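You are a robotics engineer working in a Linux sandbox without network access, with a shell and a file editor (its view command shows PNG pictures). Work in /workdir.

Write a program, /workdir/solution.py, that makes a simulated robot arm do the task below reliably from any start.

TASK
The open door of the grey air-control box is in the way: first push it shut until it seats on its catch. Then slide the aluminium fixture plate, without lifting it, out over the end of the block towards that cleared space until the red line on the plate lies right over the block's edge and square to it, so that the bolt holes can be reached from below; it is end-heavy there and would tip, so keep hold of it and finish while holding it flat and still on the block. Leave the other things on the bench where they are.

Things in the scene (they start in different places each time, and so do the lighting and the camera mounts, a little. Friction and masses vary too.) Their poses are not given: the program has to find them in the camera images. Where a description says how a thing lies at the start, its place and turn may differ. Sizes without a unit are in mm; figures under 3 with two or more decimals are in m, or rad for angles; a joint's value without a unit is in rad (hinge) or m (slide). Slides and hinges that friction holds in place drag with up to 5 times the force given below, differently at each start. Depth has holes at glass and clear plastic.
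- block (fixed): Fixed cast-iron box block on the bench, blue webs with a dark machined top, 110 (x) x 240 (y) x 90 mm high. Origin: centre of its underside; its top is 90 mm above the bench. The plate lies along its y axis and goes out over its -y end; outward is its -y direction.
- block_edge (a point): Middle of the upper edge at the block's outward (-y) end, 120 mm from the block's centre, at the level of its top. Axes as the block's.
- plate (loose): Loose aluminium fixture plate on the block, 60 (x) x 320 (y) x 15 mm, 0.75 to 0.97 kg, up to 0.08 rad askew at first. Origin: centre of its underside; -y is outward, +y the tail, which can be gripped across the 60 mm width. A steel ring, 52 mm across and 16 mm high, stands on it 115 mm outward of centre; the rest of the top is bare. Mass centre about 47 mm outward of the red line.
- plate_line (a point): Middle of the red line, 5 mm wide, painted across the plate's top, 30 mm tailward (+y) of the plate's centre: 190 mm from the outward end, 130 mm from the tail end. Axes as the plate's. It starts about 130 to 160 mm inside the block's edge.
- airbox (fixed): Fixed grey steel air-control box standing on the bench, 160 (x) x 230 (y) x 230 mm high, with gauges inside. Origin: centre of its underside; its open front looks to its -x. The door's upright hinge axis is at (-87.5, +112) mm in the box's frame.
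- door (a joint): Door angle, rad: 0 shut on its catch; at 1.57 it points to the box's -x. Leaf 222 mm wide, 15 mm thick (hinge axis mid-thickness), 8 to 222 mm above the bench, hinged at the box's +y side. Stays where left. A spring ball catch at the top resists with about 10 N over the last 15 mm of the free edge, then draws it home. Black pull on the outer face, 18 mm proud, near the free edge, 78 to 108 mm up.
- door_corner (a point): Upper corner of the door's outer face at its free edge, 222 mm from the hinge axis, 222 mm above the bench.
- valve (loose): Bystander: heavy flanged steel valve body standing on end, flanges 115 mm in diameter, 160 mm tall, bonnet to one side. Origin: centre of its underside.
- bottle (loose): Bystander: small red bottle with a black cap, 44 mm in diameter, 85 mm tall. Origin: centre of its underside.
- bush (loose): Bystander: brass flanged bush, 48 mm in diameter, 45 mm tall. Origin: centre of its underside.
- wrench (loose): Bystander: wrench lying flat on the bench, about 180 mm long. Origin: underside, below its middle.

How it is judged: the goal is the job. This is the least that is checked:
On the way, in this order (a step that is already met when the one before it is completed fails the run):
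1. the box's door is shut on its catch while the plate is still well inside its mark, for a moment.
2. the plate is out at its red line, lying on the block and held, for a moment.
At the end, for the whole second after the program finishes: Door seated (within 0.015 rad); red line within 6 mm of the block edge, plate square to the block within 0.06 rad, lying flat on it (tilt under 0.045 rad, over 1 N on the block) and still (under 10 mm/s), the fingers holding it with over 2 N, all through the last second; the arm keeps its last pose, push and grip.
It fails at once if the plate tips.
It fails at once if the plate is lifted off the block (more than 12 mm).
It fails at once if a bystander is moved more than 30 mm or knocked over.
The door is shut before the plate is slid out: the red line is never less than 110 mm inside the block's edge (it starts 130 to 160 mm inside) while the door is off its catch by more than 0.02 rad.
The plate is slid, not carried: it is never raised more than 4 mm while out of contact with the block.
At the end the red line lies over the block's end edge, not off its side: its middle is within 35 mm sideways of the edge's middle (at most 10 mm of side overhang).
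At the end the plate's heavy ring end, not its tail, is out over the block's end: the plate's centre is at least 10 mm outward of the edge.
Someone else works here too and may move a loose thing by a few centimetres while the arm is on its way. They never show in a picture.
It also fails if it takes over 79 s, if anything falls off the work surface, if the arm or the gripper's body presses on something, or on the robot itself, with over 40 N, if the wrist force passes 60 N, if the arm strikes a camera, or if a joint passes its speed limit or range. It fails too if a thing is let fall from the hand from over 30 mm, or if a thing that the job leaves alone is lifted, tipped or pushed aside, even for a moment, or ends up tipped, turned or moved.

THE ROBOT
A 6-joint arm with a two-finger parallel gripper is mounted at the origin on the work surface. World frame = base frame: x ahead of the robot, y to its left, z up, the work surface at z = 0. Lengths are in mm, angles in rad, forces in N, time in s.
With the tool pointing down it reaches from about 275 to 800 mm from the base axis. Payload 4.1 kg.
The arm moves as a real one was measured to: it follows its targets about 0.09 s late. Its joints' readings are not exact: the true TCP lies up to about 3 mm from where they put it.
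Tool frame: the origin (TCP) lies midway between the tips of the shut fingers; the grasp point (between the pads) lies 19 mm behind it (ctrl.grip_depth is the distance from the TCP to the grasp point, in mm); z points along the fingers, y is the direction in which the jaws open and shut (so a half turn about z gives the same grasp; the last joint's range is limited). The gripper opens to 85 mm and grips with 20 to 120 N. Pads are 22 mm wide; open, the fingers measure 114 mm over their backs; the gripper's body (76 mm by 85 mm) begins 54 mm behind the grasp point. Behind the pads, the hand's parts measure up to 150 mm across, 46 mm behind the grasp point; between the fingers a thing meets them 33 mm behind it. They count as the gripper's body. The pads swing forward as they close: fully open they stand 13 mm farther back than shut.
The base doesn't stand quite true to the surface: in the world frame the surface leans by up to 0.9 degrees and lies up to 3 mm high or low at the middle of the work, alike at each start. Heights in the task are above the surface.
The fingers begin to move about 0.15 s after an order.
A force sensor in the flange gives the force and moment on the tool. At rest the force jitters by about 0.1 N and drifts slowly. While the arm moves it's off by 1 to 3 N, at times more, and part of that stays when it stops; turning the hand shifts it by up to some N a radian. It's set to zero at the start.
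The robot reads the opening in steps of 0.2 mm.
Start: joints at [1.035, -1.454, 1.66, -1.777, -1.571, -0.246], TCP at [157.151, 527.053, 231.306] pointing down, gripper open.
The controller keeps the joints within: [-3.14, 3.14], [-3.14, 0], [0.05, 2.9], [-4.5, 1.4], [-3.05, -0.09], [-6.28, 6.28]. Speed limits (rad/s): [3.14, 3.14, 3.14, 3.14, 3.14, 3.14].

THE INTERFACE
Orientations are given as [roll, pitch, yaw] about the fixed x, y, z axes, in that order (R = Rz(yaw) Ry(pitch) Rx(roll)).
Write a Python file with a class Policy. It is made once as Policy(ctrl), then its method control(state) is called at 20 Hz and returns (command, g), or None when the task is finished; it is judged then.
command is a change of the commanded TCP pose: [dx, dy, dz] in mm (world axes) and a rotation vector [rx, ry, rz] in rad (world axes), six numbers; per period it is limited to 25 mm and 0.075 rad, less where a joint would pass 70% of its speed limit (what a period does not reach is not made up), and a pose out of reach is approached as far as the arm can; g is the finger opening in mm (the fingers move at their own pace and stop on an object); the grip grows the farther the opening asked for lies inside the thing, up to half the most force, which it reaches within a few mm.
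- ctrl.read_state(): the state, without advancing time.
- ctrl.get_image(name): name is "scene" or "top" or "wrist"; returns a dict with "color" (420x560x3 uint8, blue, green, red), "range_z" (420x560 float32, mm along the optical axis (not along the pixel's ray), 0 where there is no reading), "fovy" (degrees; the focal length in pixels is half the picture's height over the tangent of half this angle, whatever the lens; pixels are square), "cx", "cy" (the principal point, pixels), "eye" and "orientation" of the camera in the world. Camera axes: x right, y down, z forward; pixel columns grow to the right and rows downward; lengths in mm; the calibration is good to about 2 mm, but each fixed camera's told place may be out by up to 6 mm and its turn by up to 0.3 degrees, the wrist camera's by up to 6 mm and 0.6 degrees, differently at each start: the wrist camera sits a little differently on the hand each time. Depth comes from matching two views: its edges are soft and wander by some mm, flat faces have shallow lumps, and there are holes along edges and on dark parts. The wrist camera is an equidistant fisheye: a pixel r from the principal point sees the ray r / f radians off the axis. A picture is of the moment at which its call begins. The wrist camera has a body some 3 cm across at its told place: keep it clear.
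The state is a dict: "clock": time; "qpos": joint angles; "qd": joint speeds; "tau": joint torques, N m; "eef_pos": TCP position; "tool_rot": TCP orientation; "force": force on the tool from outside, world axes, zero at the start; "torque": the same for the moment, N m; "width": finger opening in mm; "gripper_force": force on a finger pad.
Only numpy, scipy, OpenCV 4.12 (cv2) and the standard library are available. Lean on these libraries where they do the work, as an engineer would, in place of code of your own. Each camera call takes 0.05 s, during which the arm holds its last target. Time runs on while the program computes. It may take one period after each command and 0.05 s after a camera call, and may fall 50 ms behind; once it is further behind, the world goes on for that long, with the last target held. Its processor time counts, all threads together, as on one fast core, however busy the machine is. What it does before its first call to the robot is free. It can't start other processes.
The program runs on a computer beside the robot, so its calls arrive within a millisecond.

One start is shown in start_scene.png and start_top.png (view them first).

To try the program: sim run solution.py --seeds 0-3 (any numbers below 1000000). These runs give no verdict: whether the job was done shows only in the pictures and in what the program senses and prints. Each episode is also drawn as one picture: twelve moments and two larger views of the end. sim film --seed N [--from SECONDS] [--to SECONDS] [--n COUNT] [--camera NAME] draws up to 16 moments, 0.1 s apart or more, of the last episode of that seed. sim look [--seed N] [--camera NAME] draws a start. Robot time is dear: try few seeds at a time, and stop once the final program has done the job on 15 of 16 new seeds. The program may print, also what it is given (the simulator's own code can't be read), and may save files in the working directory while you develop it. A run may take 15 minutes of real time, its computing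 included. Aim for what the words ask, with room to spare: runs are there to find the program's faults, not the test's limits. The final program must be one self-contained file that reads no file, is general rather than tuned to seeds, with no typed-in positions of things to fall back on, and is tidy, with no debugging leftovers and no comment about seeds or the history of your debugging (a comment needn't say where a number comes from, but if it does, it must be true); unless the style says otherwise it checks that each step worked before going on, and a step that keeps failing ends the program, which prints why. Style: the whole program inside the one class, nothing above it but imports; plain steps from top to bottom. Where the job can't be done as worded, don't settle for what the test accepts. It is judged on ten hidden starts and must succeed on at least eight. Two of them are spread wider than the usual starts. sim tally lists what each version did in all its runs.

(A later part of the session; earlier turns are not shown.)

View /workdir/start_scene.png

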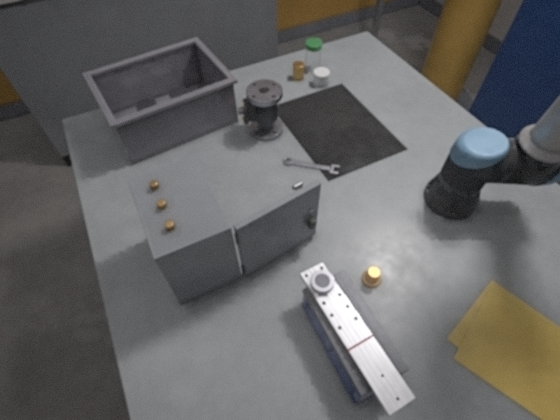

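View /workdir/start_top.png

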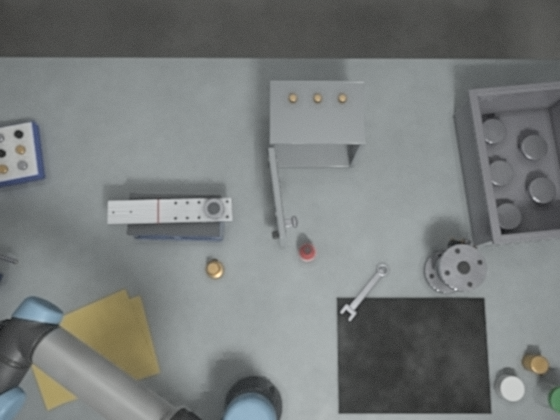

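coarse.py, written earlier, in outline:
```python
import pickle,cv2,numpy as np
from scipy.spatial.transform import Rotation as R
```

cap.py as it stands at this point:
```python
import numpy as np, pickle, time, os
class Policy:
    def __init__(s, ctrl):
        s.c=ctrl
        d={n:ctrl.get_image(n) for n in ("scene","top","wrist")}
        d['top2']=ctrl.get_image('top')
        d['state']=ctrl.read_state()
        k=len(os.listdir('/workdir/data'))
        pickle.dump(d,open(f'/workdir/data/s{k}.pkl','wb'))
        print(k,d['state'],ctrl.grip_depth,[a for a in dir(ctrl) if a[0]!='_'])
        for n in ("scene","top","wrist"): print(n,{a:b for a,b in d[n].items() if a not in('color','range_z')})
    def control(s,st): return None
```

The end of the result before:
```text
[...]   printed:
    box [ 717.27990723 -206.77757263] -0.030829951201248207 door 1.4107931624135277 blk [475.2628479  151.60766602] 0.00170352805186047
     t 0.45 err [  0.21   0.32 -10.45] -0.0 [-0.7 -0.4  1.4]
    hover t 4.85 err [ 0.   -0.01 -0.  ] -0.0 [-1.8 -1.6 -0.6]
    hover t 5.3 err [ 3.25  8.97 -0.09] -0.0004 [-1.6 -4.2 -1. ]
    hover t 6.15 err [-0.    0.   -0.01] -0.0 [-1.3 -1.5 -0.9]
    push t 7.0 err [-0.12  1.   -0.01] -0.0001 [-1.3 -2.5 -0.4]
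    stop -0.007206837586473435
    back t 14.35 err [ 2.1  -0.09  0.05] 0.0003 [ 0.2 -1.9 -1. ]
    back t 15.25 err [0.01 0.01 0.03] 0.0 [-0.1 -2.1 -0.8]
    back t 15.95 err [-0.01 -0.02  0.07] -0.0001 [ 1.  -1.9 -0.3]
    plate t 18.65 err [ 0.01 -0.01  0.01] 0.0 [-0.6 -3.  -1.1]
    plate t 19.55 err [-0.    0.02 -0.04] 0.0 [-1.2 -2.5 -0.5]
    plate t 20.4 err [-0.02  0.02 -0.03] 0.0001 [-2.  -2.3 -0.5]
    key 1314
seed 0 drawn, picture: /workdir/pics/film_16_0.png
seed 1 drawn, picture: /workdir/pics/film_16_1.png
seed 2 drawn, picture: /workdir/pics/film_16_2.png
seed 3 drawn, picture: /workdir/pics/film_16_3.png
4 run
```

```bash
cd /workdir; cat > v2.py <<'E'
import pickle,cv2,numpy as np
from coarse import cloud
def hm(im):
    P=cloud(im,True);h=cv2.applyColorMap(np.clip(np.nan_to_num(P[...,2])+20,0,255).astype('uint8'),cv2.COLORMAP_TURBO);h[im['range_z']==0]=0;return h
for key,nm in((8594,'a'),(710,'b')):
    S,L=pickle.load(open(f'd2/{key}.pkl','rb'))
    for t,ks in(('door',['door0','door2','door3','door4']),('plate',['plate0','plate1','plate2'])):
        cv2.imwrite(f'm_{t}{nm}.png',np.vstack([np.hstack([S[k]['color'] for k in ks]),np.hstack([hm(S[k]) for k in ks])]))
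    p=[s for t,s in L if t=='push']
    for i,s in enumerate(p):
        if i%4==0 or i>len(p)-30:
            y=s['tool_rot'][2];f=s['force']-p[0]['force'];print(round(s['clock'],2),round(y,3),s['eef_pos'].round(1),round(f[0]*np.cos(y)+f[1]*np.sin(y),1),round(-f[0]*np.sin(y)+f[1]*np.cos(y),1),round(f[2],1))
E
python3 v2.py
```

View /workdir/m_doora.png

View /workdir/m_platea.png

View /workdir/pics/film_16_0.png

```text
6.65 -1.702 [484.1  33.9 193.8] -0.0 0.0 0.0
6.85 -1.702 [483.6  30.2 193.8] -0.4 0.1 -0.2
7.05 -1.702 [482.4  20.6 193.9] 0.6 -0.2 -0.1
7.25 -1.703 [481.   10.2 193.9] 0.1 0.1 -1.3
7.45 -1.701 [480.2   4.2 193.9] -0.4 0.5 -0.6
7.65 -1.634 [477.7  -7.5 194. ] -1.3 -1.1 0.1
7.85 -1.554 [475.9 -21.4 194. ] -1.6 -0.1 0.3
8.05 -1.474 [475.2 -35.5 194. ] -2.3 0.2 -0.5
8.25 -1.394 [475.6 -49.6 194. ] -0.8 -0.2 0.2
8.45 -1.314 [477.2 -63.6 194.1] -1.8 0.3 0.4
8.65 -1.234 [479.9 -77.4 194.1] -0.5 0.1 -0.2
8.85 -1.154 [483.6 -91.  194. ] -1.7 1.0 -0.9
9.05 -1.074 [ 488.5 -104.2  194. ] -0.8 0.9 -1.0
9.25 -0.994 [ 494.4 -116.9  194. ] -0.7 3.2 -0.3
9.45 -0.914 [ 501.3 -129.1  194. ] -0.5 4.8 -0.6
9.65 -0.834 [ 509.2 -140.8  194. ] 0.7 4.8 -0.0
9.85 -0.754 [ 518.  -151.8  194. ] 0.2 6.1 0.6
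10.05 -0.674 [ 527.6 -162.1  193.9] -0.5 6.7 -0.3
10.25 -0.594 [ 538.  -171.6  193.9] 0.1 5.9 0.1
10.45 -0.514 [ 549.1 -180.2  193.8] 0.5 7.1 -0.7
10.65 -0.434 [ 560.9 -187.9  193.7] 2.2 6.4 0.5
10.85 -0.354 [ 573.2 -194.7  193.6] 1.5 6.6 -0.3
11.05 -0.316 [ 579.3 -197.7  193.6] 2.7 6.6 -0.1
11.25 -0.303 [ 581.3 -198.5  193.6] 1.9 6.4 -0.5
11.45 -0.291 [ 583.2 -199.3  193.5] 1.9 6.6 -0.7
11.65 -0.279 [ 585.2 -200.1  193.5] 2.2 7.1 0.3
11.85 -0.267 [ 587.1 -200.9  193.5] 2.6 6.6 -0.2
12.05 -0.255 [ 588.8 -201.5  193.5] -2.6 7.5 1.3
12.25 -0.243 [ 590.9 -202.2  193.5] -1.5 8.6 1.5
12.3 -0.24 [ 591.4 -202.3  193.5] -1.6 8.7 1.0
12.35 -0.237 [ 591.9 -202.5  193.5] -0.9 8.9 1.4
12.4 -0.234 [ 592.4 -202.7  193.4] -1.1 8.7 1.2
12.45 -0.231 [ 593.  -202.9  193.4] -0.4 8.7 1.1
12.5 -0.228 [ 593.5 -203.   193.5] 1.0 9.2 1.1
12.55 -0.225 [ 594.  -203.2  193.4] 1.2 8.6 0.8
12.6 -0.222 [ 594.5 -203.4  193.4] 1.9 8.6 0.5
12.65 -0.219 [ 595.  -203.6  193.4] 2.0 8.1 0.2
12.7 -0.216 [ 595.5 -203.8  193.4] 2.3 7.6 -0.2
12.75 -0.213 [ 596.  -204.   193.4] 2.2 7.3 0.2
12.8 -0.21 [ 596.6 -204.2  193.4] 3.2 7.7 -0.3
12.85 -0.207 [ 597.1 -204.4  193.4] 3.4 6.8 -0.2
12.9 -0.204 [ 597.6 -204.6  193.4] 3.8 6.4 -0.3
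12.95 -0.201 [ 598.1 -204.8  193.4] 4.2 5.5 -0.2
13.0 -0.198 [ 598.7 -205.   193.5] 4.8 5.5 -0.1
13.05 -0.195 [ 599.2 -205.2  193.5] 4.8 5.5 -0.1
13.1 -0.192 [ 599.7 -205.4  193.5] 4.7 6.1 -0.4
13.15 -0.189 [ 600.2 -205.5  193.5] 5.0 5.7 -0.2
13.2 -0.186 [ 600.7 -205.7  193.5] 2.9 6.0 0.7
13.25 -0.183 [ 600.9 -205.8  193.4] -5.1 6.4 4.1
13.3 -0.18 [ 601.  -205.8  193.4] -11.3 6.5 6.1
13.35 -0.177 [ 601.2 -205.9  193.4] -18.0 7.4 9.4
13.4 -0.174 [ 601.3 -206.   193.4] -24.9 8.2 11.8
13.45 -0.171 [ 601.4 -206.   193.4] -30.9 9.3 14.2
13.5 -0.17 [ 601.4 -206.   193.5] -31.5 9.2 14.0
13.55 -0.17 [ 601.4 -206.1  193.5] -31.7 9.2 13.7
13.6 -0.17 [ 601.4 -206.1  193.5] -31.8 9.0 13.7
13.65 -0.17 [ 601.4 -206.1  193.5] -31.6 9.4 13.5
13.7 -0.17 [ 601.4 -206.1  193.5] -31.4 9.2 13.5
6.0 -1.254 [478.4  35.8 187.5] 0.0 0.0 0.0
6.2 -1.254 [479.6  32.3 187.5] -1.2 0.1 -0.3
6.4 -1.254 [482.6  23.1 187.5] -0.8 0.3 -0.1
6.6 -1.254 [485.9  13.1 187.4] -0.2 1.4 -0.9
6.8 -1.252 [487.7   7.4 187.4] -1.3 1.1 -1.0
7.0 -1.185 [490.6  -4.2 187.3] -1.7 -0.6 0.3
7.2 -1.105 [495.  -17.6 187.2] -1.6 -1.6 -0.5
7.4 -1.025 [500.5 -30.6 187.1] -1.0 -1.3 -0.5
7.6 -0.945 [507.  -43.1 187. ] -1.2 -1.3 -0.8
7.8 -0.865 [514.4 -55.  186.9] -1.0 -2.2 0.6
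8.0 -0.785 [522.9 -66.4 186.8] -0.8 -1.8 0.2
8.2 -0.705 [532.1 -76.9 186.7] -1.0 -1.6 -0.7
8.4 -0.625 [542.2 -86.8 186.6] -0.2 -2.1 -0.1
8.6 -0.545 [553.1 -95.8 186.5] -1.1 -2.3 -0.5
8.8 -0.465 [ 564.6 -103.9  186.4] -0.2 -3.4 -0.2
9.0 -0.385 [ 576.8 -111.   186.2] 0.0 -3.8 -0.4
9.2 -0.305 [ 589.4 -117.2  186.1] 0.3 -3.4 0.7
9.4 -0.225 [ 602.6 -122.3  186. ] -0.5 -4.0 -0.4
9.6 -0.156 [ 614.4 -125.9  185.9] 0.9 -3.0 1.1
9.8 -0.141 [ 616.9 -126.5  185.8] -0.6 -4.2 1.2
10.0 -0.129 [ 618.9 -127.   185.8] -0.1 -4.1 -0.1
10.2 -0.117 [ 621.  -127.5  185.8] 0.9 -4.2 0.8
10.4 -0.105 [ 623.1 -127.9  185.8] 0.5 -4.1 0.6
10.6 -0.093 [ 625.1 -128.4  185.8] 0.9 -3.8 0.4
10.8 -0.081 [ 627.2 -128.7  185.8] 0.3 -4.2 0.8
11.0 -0.069 [ 629.3 -129.1  185.8] 0.6 -4.2 0.6
11.2 -0.057 [ 631.4 -129.5  185.8] 0.4 -4.1 0.9
11.4 -0.045 [ 633.5 -129.8  185.7] 0.6 -4.2 1.0
11.6 -0.033 [ 635.5 -130.1  185.7] -2.9 -3.6 2.4
11.8 -0.021 [ 637.3 -130.3  185.7] -4.9 -3.8 2.4
11.9 -0.015 [ 638.4 -130.5  185.7] -4.0 -3.7 2.6
11.95 -0.012 [ 639.  -130.5  185.7] -3.5 -4.1 2.5
12.0 -0.009 [ 639.5 -130.6  185.7] -2.7 -4.4 2.0
12.05 -0.006 [ 640.1 -130.7  185.7] -2.6 -4.2 2.3
12.1 -0.003 [ 640.6 -130.7  185.7] -2.1 -3.9 1.9
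12.15 0.0 [ 641.2 -130.8  185.7] -1.9 -3.9 1.8
12.2 0.003 [ 641.7 -130.8  185.7] -1.4 -3.5 1.6
12.25 0.006 [ 642.3 -130.9  185.7] -1.1 -3.5 1.8
12.3 0.009 [ 642.8 -130.9  185.7] -0.7 -3.5 2.3
12.35 0.012 [ 643.4 -131.   185.7] -0.2 -4.2 1.6
12.4 0.015 [ 643.9 -131.   185.6] -0.0 -4.2 1.6
12.45 0.018 [ 644.5 -131.   185.6] 0.2 -4.0 1.5
12.5 0.021 [ 645.  -131.1  185.6] 0.5 -3.6 1.2
12.55 0.024 [ 645.6 -131.2  185.6] 1.2 -3.9 0.9
12.6 0.027 [ 646.1 -131.2  185.6] 1.2 -3.6 0.6
12.65 0.03 [ 646.6 -131.2  185.5] 1.6 -3.3 0.5
12.7 0.033 [ 647.2 -131.3  185.5] 1.4 -3.5 0.5
12.75 0.036 [ 647.7 -131.3  185.5] 1.0 -3.9 0.1
12.8 0.039 [ 648.2 -131.3  185.5] 1.4 -3.8 -0.2
12.85 0.042 [ 648.6 -131.4  185.5] -3.8 -2.8 2.8
12.9 0.045 [ 648.8 -131.4  185.5] -10.3 -1.8 5.2
12.95 0.048 [ 648.9 -131.4  185.4] -17.7 -0.9 8.3
13.0 0.051 [ 649.  -131.5  185.4] -24.5 -0.7 10.4
13.05 0.054 [ 649.1 -131.5  185.5] -30.7 0.6 12.7
13.1 0.055 [ 649.1 -131.5  185.5] -31.5 0.7 12.5
13.15 0.056 [ 649.2 -131.5  185.5] -31.8 0.7 12.2
13.2 0.056 [ 649.2 -131.5  185.5] -31.7 0.5 12.1
13.25 0.056 [ 649.2 -131.5  185.5] -31.6 0.8 12.1
13.3 0.056 [ 649.2 -131.5  185.5] -31.7 0.9 12.2
```

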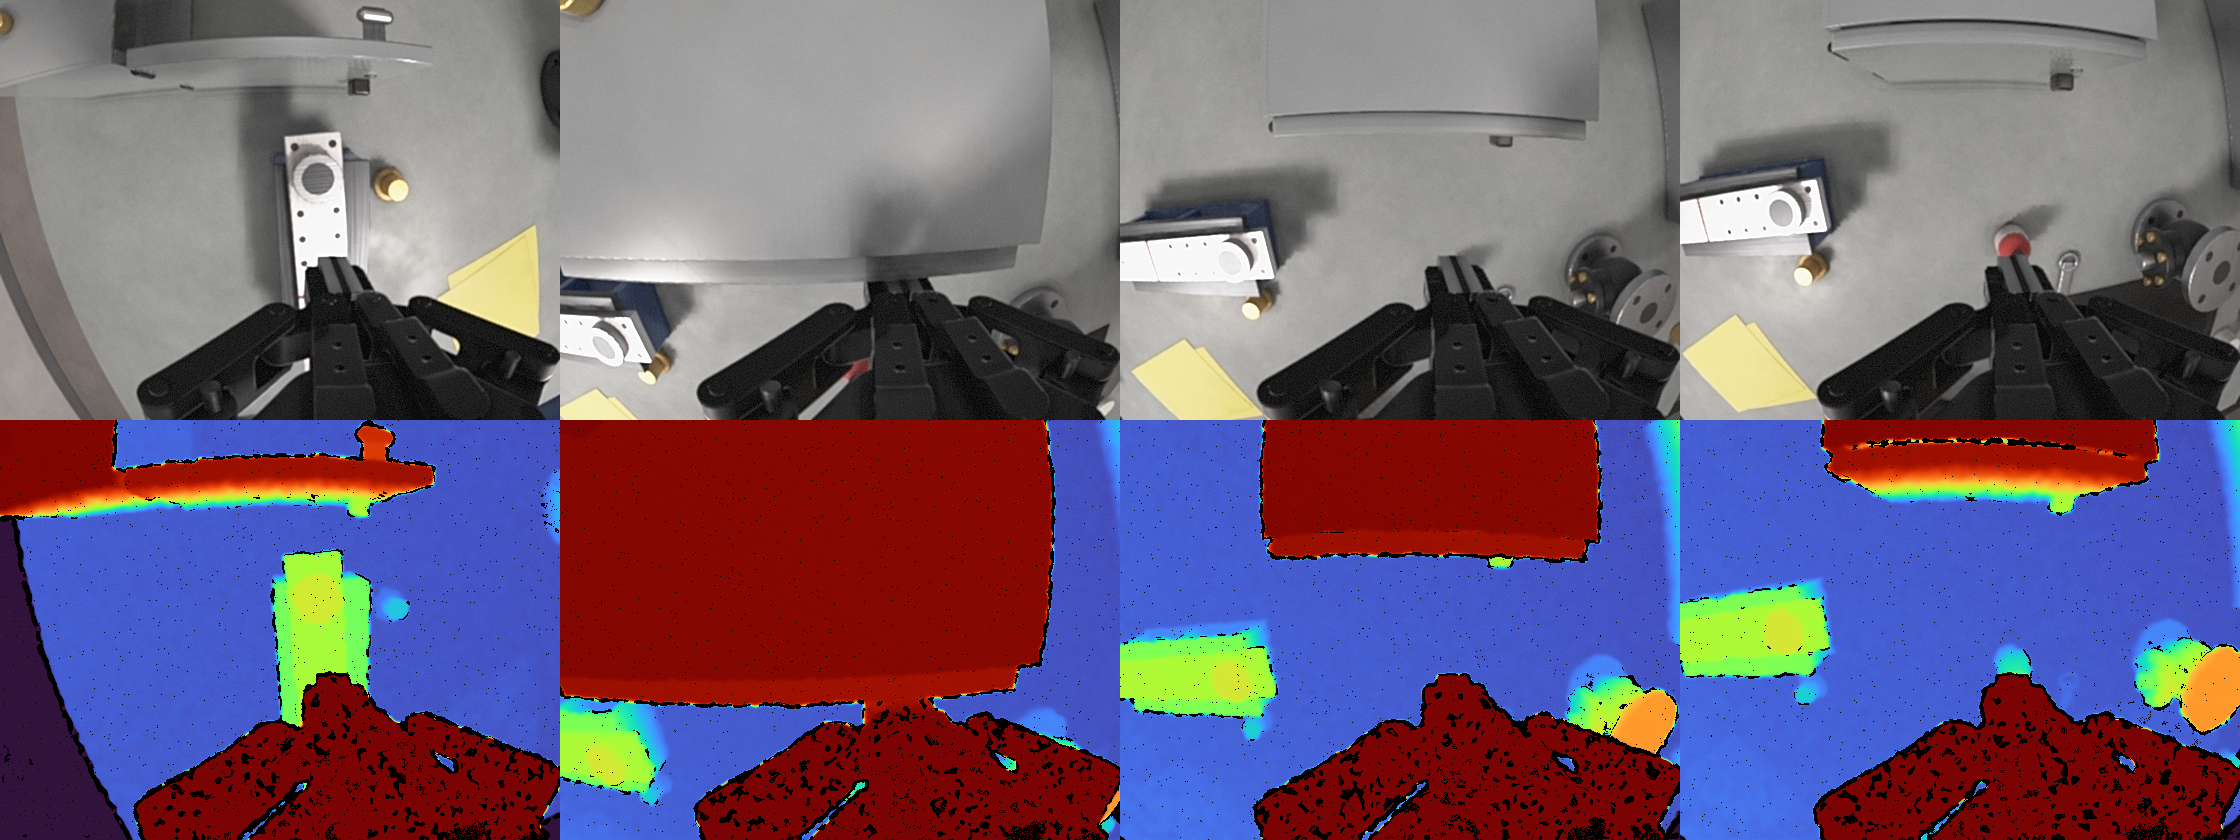

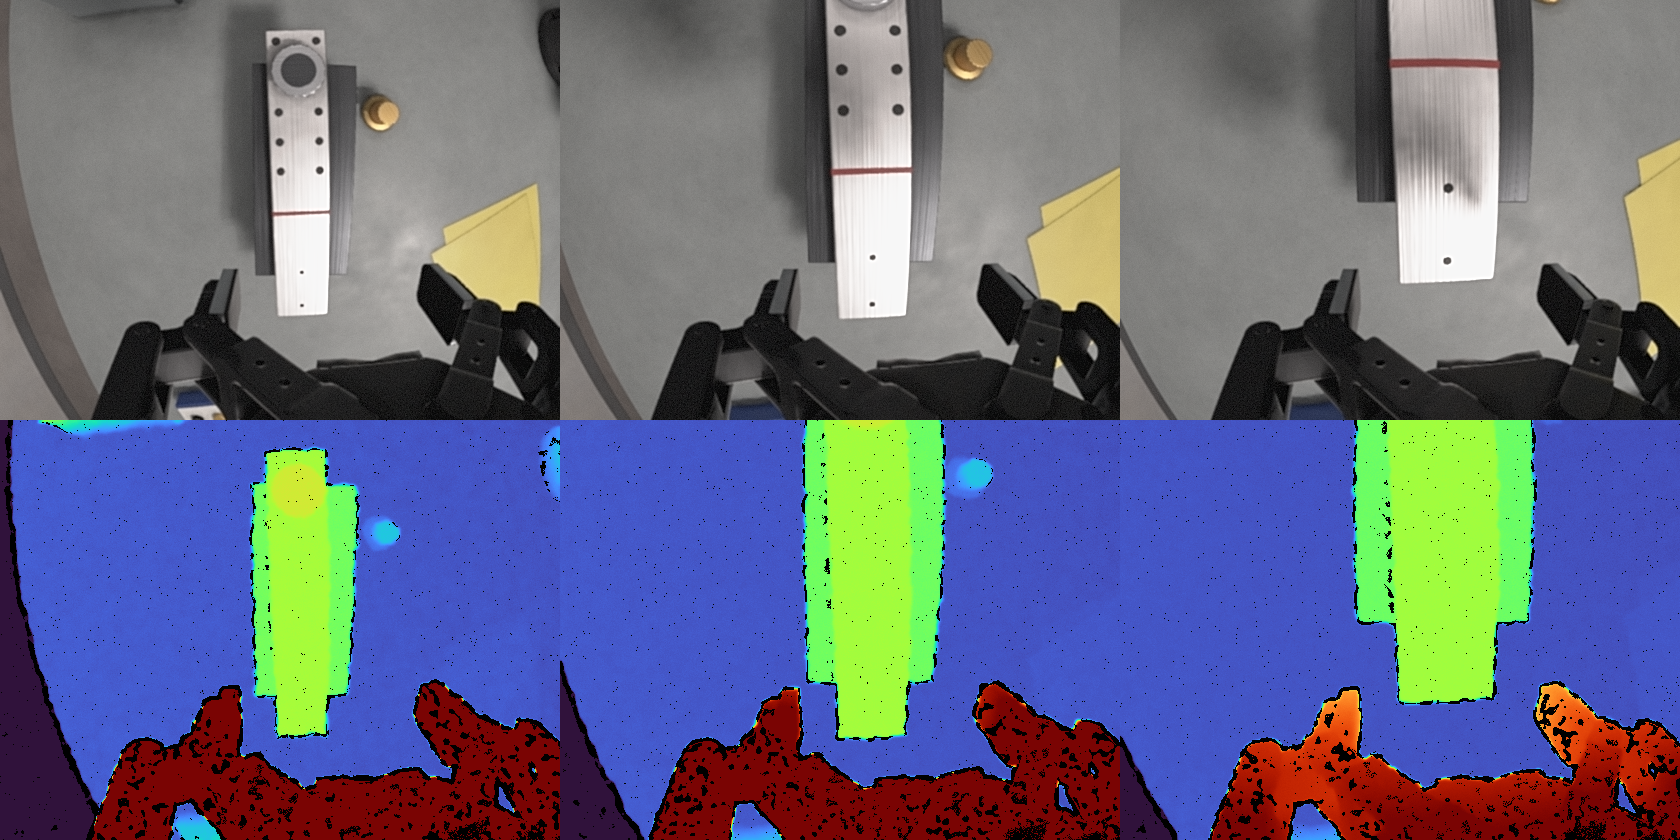

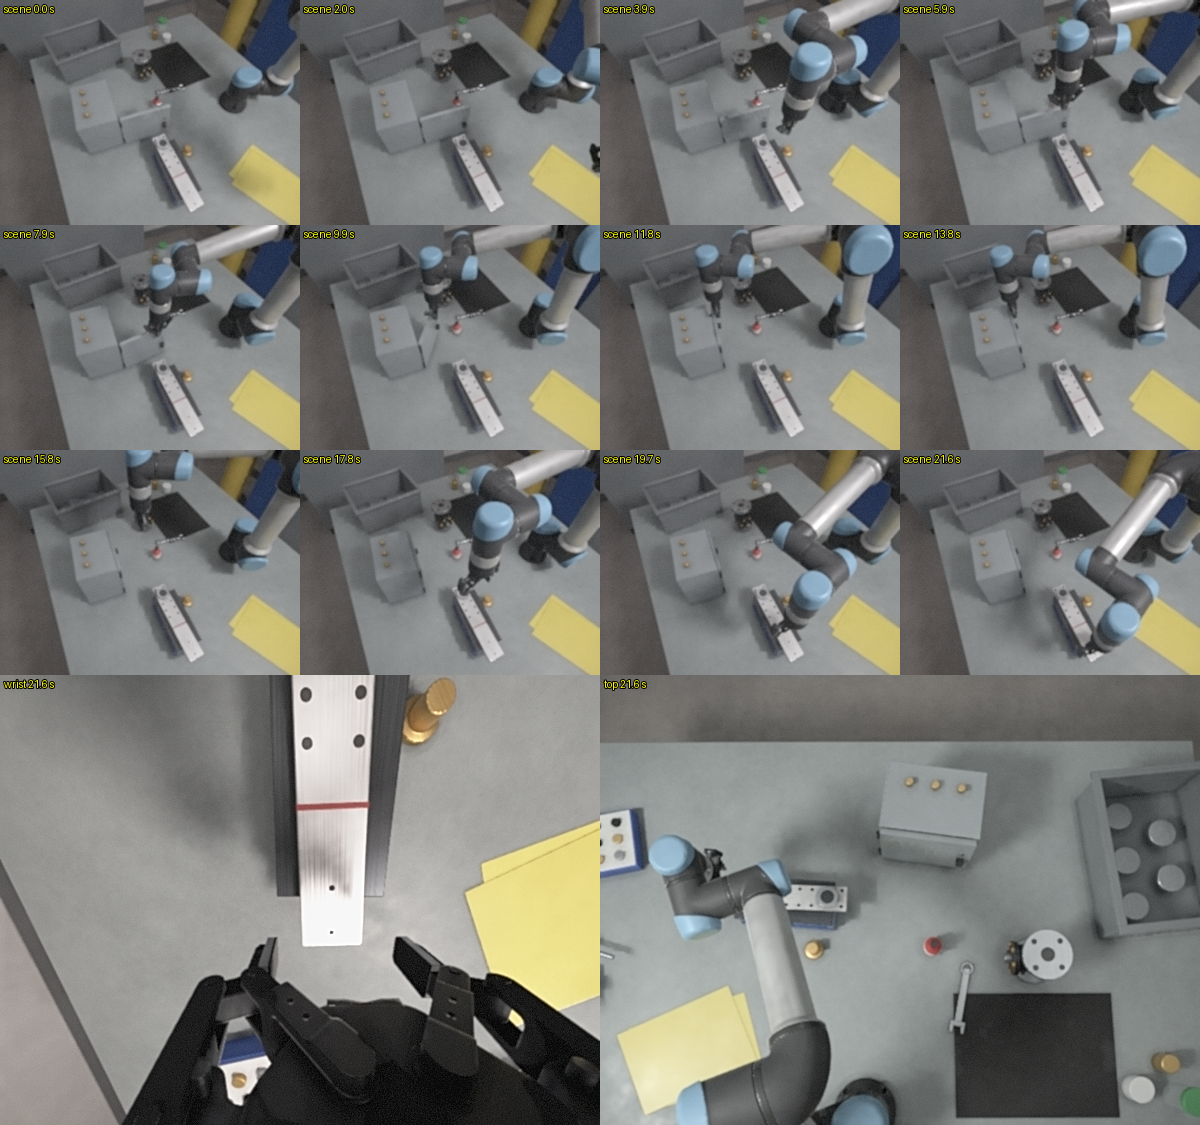

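```bash
cd /workdir; cat > solution.py <<'E'
from types import SimpleNamespace

import cv2
import numpy as np
from scipy.ndimage import gaussian_filter1d
from scipy.optimize import least_squares
from scipy.spatial.transform import Rotation


class Policy:
    """Shuts the box's door, then slides the plate out to its red line and holds it.

    The hand always points down, so its pose is (x, y, z, yaw). A thing's pose is
    (x, y, heading), and places on it are (ahead, left). The block and the plate head
    outward; the box heads from its front to its back. A plane (a, b, c) is
    z = a x + b y + c. Units: mm, rad, N, s.
    """

    PERIOD = 0.05

    BOX_DEPTH, BOX_WIDTH, BOX_HEIGHT = 160, 230, 230
    HINGE = (-87.5, 112)
    DOOR_WIDTH, DOOR_THICKNESS, DOOR_HEIGHT = 222, 15, 222
    BLOCK_LENGTH, BLOCK_WIDTH, BLOCK_HEIGHT = 240, 110, 90
    PLATE_LENGTH, PLATE_WIDTH, PLATE_THICKNESS = 320, 60, 15
    LINE_TO_RING = 145

    OPEN, PAD_WIDTH = 85, 22
    PAD_SETBACK = 5.5       # fingertips behind the TCP when opened to the plate's width
    TIP_CLEARANCE = 3.5     # fingertips above the block while gripping
    TRAVEL_HEIGHT = 290
    PUSH_HEIGHT, PUSH_RADIUS = 195, 175
    SEATING_FORCE = 20      # well over what the catch resists with
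    GRIP_BEHIND_LINE = 95
    HOLD_DOWN_FORCE = 10    # about twice what balances the overhanging end

    def __init__(self, ctrl):
        self.ctrl = ctrl
        self.state = ctrl.read_state()
        self.target = np.r_[self.state["eef_pos"], self.state["tool_rot"][2]]
        self.opening = self.OPEN
        self.steps = self.job()

    def control(self, state):
        self.state = state
        try:
            return next(self.steps, None)
        except RuntimeError as reason:
            print(f"Stopped: {reason}")
            return None

    # ---------------------------------------------------------------- the job

    def job(self):
        self.survey()
        yield from self.shut_door()
        yield from self.inspect_block()
        yield from self.feel_plate_height()
        yield from self.grip_plate()
        yield from self.slide_plate()

    def survey(self):
        """Find the bench, the box, its door and, roughly, the block with the fixed cameras."""
        top, scene = self.look("top"), self.look("scene")
        self.bench = self.fit_plane(top.points[::4, ::4], np.zeros(3), (30, 15, 8, 6))
        box = self.find_slab(top, 215, 245, self.BOX_DEPTH, self.BOX_WIDTH, "box")
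        block = self.find_slab(top, 72, 130, self.PLATE_LENGTH, self.BLOCK_WIDTH, "block")

        # The box's front is whichever long side has the door leaf standing out from it.
        points = np.vstack([top.points.reshape(-1, 3), scene.points.reshape(-1, 3)])
        points = points[np.abs(self.height(points, self.bench) - 180) < 45, :2]
        points = points[np.linalg.norm(points - box[:2], axis=1) < 400]
        candidates = []
        for pose in (box, box + [0, 0, np.pi]):
            for angle in np.arange(0.2, 2.4, 0.02):
                ahead, left = self.to_local(self.door_pose(pose, angle), points).T
                on_leaf = (np.abs(ahead + 4) < 9) & (np.abs(left + 140) < 80)
                candidates.append((on_leaf.sum(), angle, pose))
        support, self.door_angle, self.box = max(candidates, key=lambda c: c[0])
        if support < 100:
            raise RuntimeError("the open door was not found")

        # Outward is the end of the block that faces the door.
        if self.to_local(block, self.box[:2])[0] < 0:
            block[2] += np.pi
        self.block = block

    def shut_door(self):
        """Swing the door shut with the side of the closed fingers, and see that it is seated."""
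        self.opening = 0
        yield from self.move([*self.target[:2], self.TRAVEL_HEIGHT + 10, self.target[3]], settle=0)
        for _ in range(3):
            angle = self.door_angle
            yield from self.move(self.at_door(angle, 35, self.TRAVEL_HEIGHT), settle=0)
            yield from self.move(self.at_door(angle, 35, self.PUSH_HEIGHT), speed=150, guard=15)
            yield from self.move(self.at_door(angle, 0, self.PUSH_HEIGHT), speed=60, guard=25)

            # Swing briskly to just short of the catch.
            while angle > 0.2:
                angle -= 0.35 * self.PERIOD
                before = self.state["force"]
                yield self.step(self.at_door(angle, 0, self.PUSH_HEIGHT))
                if np.linalg.norm(self.state["force"] - before) > 15:
                    raise RuntimeError("something blocks the door")

            # Creep through the catch until the door meets the box.
            yield from self.wait(0.3)
            free = self.state["force"]
            while angle > -0.15 and np.linalg.norm(self.state["force"] - free) < self.SEATING_FORCE:
                angle -= 0.04 * self.PERIOD
                yield self.step(self.at_door(angle, 0, self.PUSH_HEIGHT))

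            yield from self.move(self.at_door(angle, 35, self.PUSH_HEIGHT), speed=100, settle=0)
            yield from self.move(self.at_door(0, 55, self.TRAVEL_HEIGHT, self.DOOR_WIDTH / 2))
            self.door_angle = self.measure_door(self.look("wrist"))
            if self.door_angle < 0.012:
                print(f"Door seated: {self.door_angle:+.3f} rad")
                return
        raise RuntimeError(f"the door will not seat: still open by {self.door_angle:.3f} rad")

    def inspect_block(self):
        """Measure the block and the plate from above with the wrist camera."""
        self.opening = self.OPEN
        yield from self.move(self.above(self.block, 0, self.TRAVEL_HEIGHT))
        view = self.look("wrist")
        self.line, self.plate_top = self.measure_plate(view, self.block[2])

        ring = self.to_local(self.line, view.points[..., :2]) - [self.LINE_TO_RING, 0]
        raised = self.height(view.points, self.plate_top) > 8
        if np.sum(raised & (np.linalg.norm(ring, axis=-1) < 30)) < 200:
            raise RuntimeError("the plate's ring end does not point outward")

        # The block's top shows as a strip on either side of the plate.
        level = np.abs(self.height(view.points, self.plate_top) + self.PLATE_THICKNESS) < 4
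        level &= np.abs(self.to_local(self.line, view.points[..., :2])[..., 1]) < self.BLOCK_WIDTH
        level = cv2.morphologyEx(level.astype(np.uint8), cv2.MORPH_OPEN, np.ones((4, 4))) > 0
        if level.sum() < 500:
            raise RuntimeError("the block's top was not found")
        places = self.to_local(self.block, view.points[level][:, :2])
        middle = np.percentile(places, [1, 99], axis=0).mean(axis=0)
        self.block[:2] = self.to_world(self.block, middle)
        self.block, _ = self.measure_block(view)

    def feel_plate_height(self):
        """Touch the plate where the block backs it: the grip needs a truer height than the camera's."""
        yield from self.hover_over_plate(40)
        self.opening = 0
        yield from self.wait(1.0)
        spot = self.target[:2].copy()
        seen = self.level(self.plate_top, spot)
        yield from self.move([*spot, seen + 10, self.target[3]], speed=80, guard=15)
        free = self.state["force"][2]
        while self.state["force"][2] - free < 3:
            if self.target[2] < seen - 12:
                raise RuntimeError("the fingers did not meet the plate's top")
            yield self.step(self.target - [0, 0, 6 * self.PERIOD, 0])
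        self.felt_top = self.plate_top + [0, 0, self.state["eef_pos"][2] - seen]
        yield from self.move(self.target + [0, 0, 30, 0], speed=100, settle=0)

    def grip_plate(self):
        """Straddle the tail, see that the plate is still between the fingers, and grip it."""
        depth = self.PLATE_THICKNESS - self.TIP_CLEARANCE + self.PAD_SETBACK
        for _ in range(3):
            self.opening = self.OPEN
            yield from self.hover_over_plate(self.GRIP_BEHIND_LINE)
            x, y, _, yaw = self.target
            grip = [x, y, self.level(self.felt_top, (x, y)) - depth, yaw]
            if (yield from self.try_move(grip, speed=30, guard=6)):
                self.line, _ = self.measure_plate(self.look("wrist"), self.line[2])
                ahead, left = self.to_local(self.line, (x, y))
                if abs(ahead + self.GRIP_BEHIND_LINE) < 10 and abs(left) < 6:
                    self.unloaded = self.state["force"]
                    yield from self.close_on_plate()
                    if self.holding():
                        return
                    self.opening = self.OPEN
                    yield from self.wait(0.8)
            yield from self.move(self.target + [0, 0, 40, 0], speed=100, settle=0)
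        raise RuntimeError("the plate could not be gripped")

    def hover_over_plate(self, behind):
        """Come to rest above a place behind the red line, following the plate if it was moved."""
        for _ in range(4):
            place = self.above(self.line, -behind, self.BLOCK_HEIGHT + self.PLATE_THICKNESS + 35)
            yield from self.move(place, speed=200, settle=0.4, guard=20)
            self.line, self.plate_top = self.measure_plate(self.look("wrist"), self.line[2])
            off = self.to_local(self.line, place[:2]) + [behind, 0]
            if np.linalg.norm(off) < 2.5 and abs(self.wrap(self.line[2] - place[3])) < 0.02:
                return
        raise RuntimeError("the plate does not stay in one place")

    def close_on_plate(self):
        """Close gradually, so that the plate centres itself between the pads without a knock."""
        for self.opening in np.arange(78, self.PLATE_WIDTH - 12, -1.5):
            yield self.step(self.target)
        yield from self.wait(0.5)

    def slide_plate(self):
        """Slide the plate out in stages, measuring the line against the edge after each."""
        for _ in range(8):
            view = self.look("wrist")
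            self.line, plate_top = self.measure_plate(view, self.target[3])
            edge = self.block_edge()
            if self.to_local(edge, self.line[:2])[0] > -30:
                self.block, block_top = self.measure_block(view)
                edge = self.block_edge()
                ahead, left = self.to_local(edge, self.line[:2])
                askew = self.wrap(self.line[2] - edge[2])
                tilt = np.linalg.norm(plate_top[:2] - block_top[:2])
                if abs(ahead) < 1 and abs(left) < 4 and abs(askew) < 0.012 and tilt < 0.025:
                    print(f"Plate held at its mark: line {ahead:+.1f} mm out, {left:+.1f} mm aside, "
                          f"{askew:+.3f} rad askew, {tilt:.3f} rad tilt")
                    return
                goal = edge
            else:
                goal = np.r_[self.to_world(edge, (-12, 0)), edge[2]]
            yield from self.drag(goal)
        raise RuntimeError("the plate will not settle flat at its mark")

    def drag(self, goal):
        """Bring the held plate's line to the goal, bearing down so that the plate stays flat."""
        hand = self.to_world(goal, self.to_local(self.line, self.target[:2]))
        end = [*hand, self.level(self.felt_top, hand), self.target[3] + self.wrap(goal[2] - self.line[2])]
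        sink = self.target[2] - self.level(self.felt_top, self.target[:2])
        end[2] += sink
        trim = 0.0
        for pose in self.path(end, speed=45, turn_rate=0.15, settle=0.8):
            load = self.state["force"] - self.unloaded
            if np.linalg.norm(load) > 40:
                raise RuntimeError("the plate jams")
            if not self.holding():
                raise RuntimeError("the grip on the plate was lost")
            # Bear down only as the hand comes in over the block, or the ring end would rise.
            inside = self.to_local(self.block, pose[:2])[0] + self.BLOCK_LENGTH / 2
            wanted = np.interp(inside, [0, 40], [2, self.HOLD_DOWN_FORCE])
            trim += np.clip(0.006 * (load[2] - wanted), -0.1, 0.1)
            yield self.step(pose + [0, 0, trim, 0])
        yield from self.wait(0.2)

    def holding(self):
        return abs(self.state["width"] - self.PLATE_WIDTH) < 5 and self.state["gripper_force"] > 10

    # ---------------------------------------------------------------- motion

    def step(self, pose):
        """The command that takes the hand's target to the pose in one period."""
        change = pose - self.target
        self.target = self.target + change
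        return [*change[:3], 0, 0, change[3]], float(self.opening)

    def wait(self, seconds):
        for _ in range(round(seconds / self.PERIOD)):
            yield self.step(self.target)

    def path(self, end, speed, turn_rate, settle):
        """Poses along a straight line with a smooth start and stop, then a rest at its end."""
        change = np.asarray(end, float) - self.target
        seconds = max(1.5 * np.linalg.norm(change[:3]) / speed, 1.5 * abs(change[3]) / turn_rate, 0.4)
        share = np.minimum(np.arange(self.PERIOD, seconds + settle + self.PERIOD, self.PERIOD) / seconds, 1)
        return self.target + np.outer(share ** 2 * (3 - 2 * share), change)

    def try_move(self, end, speed=300, settle=0.3, guard=None):
        """Move; give up and return False if the force changes by more than the guard."""
        free = self.state["force"]
        for pose in self.path(end, speed, 1.1, settle):
            if guard and np.linalg.norm(self.state["force"] - free) > guard:
                yield self.step(np.r_[self.state["eef_pos"], self.target[3]])
                return False
            yield self.step(pose)
        return not settle or np.linalg.norm(self.state["eef_pos"] - self.target[:3]) < 3

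    def move(self, end, **options):
        if not (yield from self.try_move(end, **options)):
            raise RuntimeError(f"the hand was held up on its way to {np.round(end[:3])}")

    def above(self, pose, ahead, height, left=0):
        """The hand's pose at a height over the bench, above a place on a thing and turned like it."""
        place = self.to_world(pose, (ahead, left))
        return np.r_[place, self.level(self.bench, place) + height, self.wrap(pose[2] + np.pi / 4) - np.pi / 4]

    def at_door(self, angle, gap, height, radius=PUSH_RADIUS):
        """The hand's pose with the fingers a gap off the door's outer face."""
        standoff = gap + (self.DOOR_THICKNESS + self.PAD_WIDTH) / 2
        return self.above(self.door_pose(self.box, angle), -standoff, height, -radius)

    # ---------------------------------------------------------------- vision

    def look(self, name):
        """Take a picture, with the world point that each pixel sees (NaN where there is none)."""
        image = self.ctrl.get_image(name)
        depth = np.where(image["range_z"] > 0, image["range_z"], np.nan)
        view = SimpleNamespace(
            color=image["color"].astype(np.float32), eye=np.asarray(image["eye"]),
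            axes=Rotation.from_euler("xyz", image["orientation"]).as_matrix(),
            focal=depth.shape[0] / 2 / np.tan(np.radians(image["fovy"]) / 2),
            centre=np.array([image["cx"], image["cy"]]))
        rays = (np.dstack(np.indices(depth.shape)[::-1]) - view.centre) / view.focal
        if name == "wrist":
            off_axis = np.linalg.norm(rays, axis=-1, keepdims=True) + 1e-9
            rays *= np.tan(off_axis) / off_axis
        view.points = np.dstack([rays * depth[..., None], depth]) @ view.axes.T + view.eye
        return view

    def sample(self, view, plane, places):
        """Colour and height over the plane that the wrist camera sees at a grid of places on it."""
        rays = (np.dstack([places, self.level(plane, places)]) - view.eye) @ view.axes
        radius = np.linalg.norm(rays[..., :2], axis=-1, keepdims=True) + 1e-9
        pixels = view.centre + view.focal * np.arctan2(radius, rays[..., 2:]) * rays[..., :2] / radius
        pixels = pixels.astype(np.float32)
        points = cv2.remap(view.points, pixels, None, cv2.INTER_NEAREST, borderValue=(np.nan,) * 3)
        return cv2.remap(view.color, pixels, None, cv2.INTER_LINEAR), self.height(points, plane)

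    def find_slab(self, view, low, high, length, width, name):
        """Pose, up to a half turn, of the raised patch in a height band that best fits a size."""
        height = self.height(view.points, self.bench)
        band = (height > low) & (height < high)
        mask = cv2.morphologyEx(band.astype(np.uint8), cv2.MORPH_CLOSE, np.ones((3, 3)))
        mask = cv2.morphologyEx(mask, cv2.MORPH_OPEN, cv2.getStructuringElement(cv2.MORPH_ELLIPSE, (13, 13)))
        count, labels = cv2.connectedComponents(mask)
        best, pose = 90, None
        for label in range(1, count):
            centre, size, turn = cv2.minAreaRect(view.points[band & (labels == label)][:, :2].astype(np.float32))
            for sides, heading in ((size, turn), (size[::-1], turn - 90)):
                misfit = abs(sides[0] - length) + abs(sides[1] - width)
                if misfit < best:
                    best, pose = misfit, np.r_[centre, np.radians(heading)]
        if pose is None:
            raise RuntimeError(f"the {name} was not found")
        return pose

    def find_edge(self, view, plane, pose, start, end, drop=6):
        """Points where a flat top falls away, near the stretch from start to end on a thing.

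        The top lies to the left of the stretch. Depth finds each step; colour sharpens it.
        """
        start, end = np.array(start, float), np.array(end, float)
        length = np.linalg.norm(end - start)
        outward = np.array([end[1] - start[1], start[0] - end[0]]) / length
        across = np.arange(-20, 20, 0.25)
        grid = np.linspace(start, end, int(length / 2))[:, None] + across[:, None] * outward
        places = self.to_world(pose, grid)
        color, height = self.sample(view, plane, places)
        contrast = np.linalg.norm(gaussian_filter1d(color, (2), axis=1, order=1), axis=-1)
        found = []
        for place, rise, sharpness in zip(places, height, contrast):
            on_top = np.flatnonzero(np.abs(rise) < drop)
            lower = np.flatnonzero(rise < -drop)
            if len(on_top) < 12 or not np.any(lower > on_top[11]):
                continue
            outside = lower[lower > on_top[11]][0]
            inside = on_top[on_top < outside][-1]
            if outside - inside < 20 and not np.any(rise[max(inside - 12, 0):outside + 12] > drop):
                first = max(inside - 10, 0)
                found.append(place[first + np.argmax(sharpness[first:outside + 10])])
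        return np.reshape(found, (-1, 2))

    def fit_outline(self, view, plane, pose, stretches, name, drop=6):
        """Refine a thing's pose on its edges, given as stretches along its axes (see find_edge)."""
        for _ in range(3):
            edges = []
            for start, end in stretches:
                axis = int(start[1] == end[1])
                edges.append((self.find_edge(view, plane, pose, start, end, drop), axis, start[axis]))

            def misfit(shift):
                return np.concatenate([self.to_local(pose + shift, points)[:, axis] - where
                                       for points, axis, where in edges] + [1e-2 * shift])

            fit = least_squares(misfit, np.zeros(3), loss="soft_l1", f_scale=0.7, x_scale=[1, 1, 0.01])
            pose = pose + fit.x
        for axis in {axis for _, axis, _ in edges}:
            if sum(np.sum(np.abs(self.to_local(pose, points)[:, axis] - where) < 2.5)
                   for points, its_axis, where in edges if its_axis == axis) < 6:
                raise RuntimeError(f"the edges of the {name} were not found")
        return pose

    def measure_door(self, view):
        """The angle of a door that is shut or nearly so, from its top edge against the box's."""
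        front, side = self.BOX_DEPTH / 2, self.BOX_WIDTH / 2
        points = self.points_on(view, self.box, (-front + 20, 0), side - 20)
        box_top = self.fit_level(points, self.bench + [0, 0, self.BOX_HEIGHT], 20)
        self.box = self.fit_outline(view, box_top, self.box, [
            ((-front, side - 15), (-front, -side + 15)),
            ((-front + 10, -side), (0, -side)), ((0, side), (-front + 10, side))], "box", drop=4)
        door_top = box_top + [0, 0, self.DOOR_HEIGHT - self.BOX_HEIGHT]
        shut, face = self.door_pose(self.box, 0), -self.DOOR_THICKNESS / 2
        edge = self.find_edge(view, door_top, shut, (face - 8, -100), (face - 8, -210), drop=5)
        if len(edge) < 10:
            raise RuntimeError("the door is not near the box after the push")
        ahead, left = self.to_local(shut, edge).T
        return np.median(np.arctan2(face - ahead, -left))

    def measure_plate(self, view, heading):
        """The pose of the plate at the middle of its red line, and the plane of its top."""
        nominal = self.bench + [0, 0, self.BLOCK_HEIGHT + self.PLATE_THICKNESS]
        red = (self.redness(view.color) > 20) & (np.abs(self.height(view.points, nominal)) < 18)
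        red &= np.abs(self.to_local(self.block, view.points[..., :2])[..., 1]) < self.BLOCK_WIDTH
        if red.sum() < 20:
            raise RuntimeError("the plate's red line was not found")
        line = np.r_[np.median(view.points[red][:, :2], axis=0), heading]
        side = self.PLATE_WIDTH / 2
        top = self.fit_level(self.points_on(view, line, (-75, 110), side - 8), nominal, 20)
        line = self.fit_outline(view, top, line, [
            ((-75, -side), (110, -side)), ((110, side), (-75, side))], "plate")

        along = np.arange(-12, 12.1, 0.25)
        grid = np.dstack(np.meshgrid(along, np.arange(-22, 23)))
        profile = self.redness(self.sample(view, top, self.to_world(line, grid))[0]).mean(axis=0)
        profile -= np.median(profile)
        if profile.max() < 8:
            raise RuntimeError("the plate's red line is too faint to measure")
        middle = np.average(along, weights=np.maximum(profile - profile.max() / 3, 0))
        return np.r_[self.to_world(line, (middle, 0)), line[2]], top

    def measure_block(self, view):
        """The pose of the block's centre, and the plane of its top."""
        end, side = self.BLOCK_LENGTH / 2, self.BLOCK_WIDTH / 2
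        points = self.points_on(view, self.block, (-end + 8, end - 8), side - 5)
        top = self.fit_plane(points, self.plate_top - [0, 0, self.PLATE_THICKNESS], (7, 4, 2))
        return self.fit_outline(view, top, self.block, [
            ((-end + 8, -side), (end - 8, -side)), ((end, -side + 4), (end, side - 4)),
            ((end - 8, side), (-end + 8, side)), ((-end, side - 4), (-end, -side + 4))], "block"), top

    def points_on(self, view, pose, span, half_width):
        """The seen points within a strip along a thing's axis."""
        points = view.points[::2, ::2].reshape(-1, 3)
        ahead, left = self.to_local(pose, points[:, :2]).T
        return points[(ahead > span[0]) & (ahead < span[1]) & (np.abs(left) < half_width)]

    def fit_level(self, points, nominal, reach):
        """The plane that most of the points within reach of a nominal plane lie on."""
        height = self.height(points, nominal)
        height = height[np.abs(height) < reach]
        return self.fit_plane(points, nominal + [0, 0, np.median(height) if len(height) else 0], (6, 3, 2))

    def fit_plane(self, points, plane, bands):
        """Refit a plane to the points in ever narrower bands around it."""
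        for band in bands:
            near = points[np.abs(self.height(points, plane)) < band]
            if len(near) < 50:
                raise RuntimeError("a flat face is not where it was expected")
            plane = np.linalg.lstsq(np.c_[near[:, :2], np.ones(len(near))], near[:, 2], rcond=None)[0]
        return plane

    @staticmethod
    def redness(color):
        return color[..., 2] - color[..., :2].max(axis=-1)

    # ---------------------------------------------------------------- geometry

    def door_pose(self, box, angle):
        """The door's pose at its hinge, heading the way it is pushed; the leaf lies to the right."""
        return np.r_[self.to_world(box, self.HINGE), box[2] - angle]

    def block_edge(self):
        return np.r_[self.to_world(self.block, (self.BLOCK_LENGTH / 2, 0)), self.block[2]]

    def height(self, points, plane):
        return points[..., 2] - self.level(plane, points[..., :2])

    @staticmethod
    def level(plane, places):
        return np.asarray(places) @ plane[:2] + plane[2]

    @staticmethod
    def to_world(pose, places):
        cos, sin = np.cos(pose[2]), np.sin(pose[2])
        return np.asarray(places) @ np.array([[cos, sin], [-sin, cos]]) + pose[:2]

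    @staticmethod
    def to_local(pose, places):
        cos, sin = np.cos(pose[2]), np.sin(pose[2])
        return (np.asarray(places) - pose[:2]) @ np.array([[cos, -sin], [sin, cos]])

    @staticmethod
    def wrap(angle):
        return (angle + np.pi) % (2 * np.pi) - np.pi
E
cat > off.py <<'E'
import pickle,numpy as np,time,glob
from solution import Policy
np.set_printoptions(precision=3,suppress=True)
class C:
    def __init__(s,S): s.S=S;s.w=None
    def read_state(s): return s.S.get('state') or s.S['top']['state']
    def get_image(s,n): return s.S[s.w if n=='wrist' else n]
class Q(Policy):
    def move(s,*a,**k): return iter(())
    def fit_outline(s,view,plane,pose,st,name,drop=6):
        p=super().fit_outline(view,plane,pose,st,name,drop);o=[]
        for a,b in st:
            ax=int(a[1]==b[1]);e=s.to_local(p,s.find_edge(view,plane,p,a,b,drop))[:,ax]-a[ax]
            o.append('%d:%.1f/%.1f'%(len(e),np.median(e),np.std(e)) if len(e) else '-')
        print('      ',name,p,o);return p
if __name__=='__main__':
  for k in range(12):
    p=Q(C(pickle.load(open(f'data/s{k}.pkl','rb'))));t=time.time();p.survey();print(p.box,round(p.door_angle,2),p.block,round(time.time()-t,2))
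  for f in glob.glob('d2/*'):
    S,L=pickle.load(open(f,'rb'));c=C(S);p=Q(c);p.survey();print(f,p.box,p.block)
    c.w='door3';print('door',p.measure_door(p.look('wrist')))
    c.w='plate0';t=time.time();list(p.inspect_block());print(p.to_local(p.block_edge(),p.line[:2]),p.line[2]-p.block[2],time.time()-t)
    for c.w in('plate1','plate2'):
        v=p.look('wrist');p.line,p.plate_top=p.measure_plate(v,p.line[2]);p.block,bt=p.measure_block(v);print(p.to_local(p.block_edge(),p.line[:2]),p.line[2]-p.block[2],p.plate_top[:2]-bt[:2],p.level(p.plate_top-bt,p.line[:2]))
E
python3 off.py
```

```text
[ 715.675 -207.081   -0.048] 1.34 [474.642 154.089  -1.531] 0.06
[ 721.293 -161.789   -0.152] 1.5 [513.099 210.156   4.618] 0.04
[753.507 -64.375   0.044] 1.28 [496.105 284.702  -1.513] 0.04
[ 709.659 -151.218   -0.12 ] 1.36 [501.284 217.124   4.646] 0.05
[ 730.49  -127.453   -0.106] 1.36 [513.271 224.093   4.668] 0.04
[ 723.948 -192.293   -0.07 ] 1.38 [509.767 168.534   4.659] 0.05
[ 732.311 -139.832    0.061] 1.26 [501.469 231.263   4.686] 0.04
[731.507 -82.015  -0.097] 1.3 [505.923 291.753   4.676] 0.05
[ 721.37  -233.055   -0.002] 1.26 [485.748 129.291  -1.529] 0.05
[727.372 -99.577  -0.011] 1.26 [491.473 241.611  -1.555] 0.05
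[ 680.243 -218.042   -0.098] 1.42 [464.406 159.147   4.661] 0.04
[ 728.713 -177.166   -0.076] 1.46 [513.645 166.706   4.639] 0.05
d2/8594.pkl [ 722.968 -159.868   -0.134] [514.202 208.715   4.644]
       box [ 710.811 -162.502   -0.126] ['100:0.0/0.1', '35:2.0/0.7', '34:-4.0/1.3']
door -0.0024280527824655086
       plate [513.115 237.892   4.686] ['92:0.3/0.3', '92:-0.3/0.2']
Traceback (most recent call last):
  File "/workdir/off.py", line 22, in <module>
    c.w='plate0';t=time.time();list(p.inspect_block());print(p.to_local(p.block_edge(),p.line[:2]),p.line[2]-p.block[2],time.time()-t)
                               ~~~~^^^^^^^^^^^^^^^^^^^
  File "/workdir/solution.py", line 142, in inspect_block
    self.block, _ = self.measure_block(view)
                    ~~~~~~~~~~~~~~~~~~^^^^^^
  File "/workdir/solution.py", line 419, in measure_block
    top = self.fit_plane(points, self.plate_top - [0, 0, self.PLATE_THICKNESS], (7, 4, 2))
  File "/workdir/solution.py", line 441, in fit_plane
    raise RuntimeError("a flat face is not where it was expected")
RuntimeError: a flat face is not where it was expected
```

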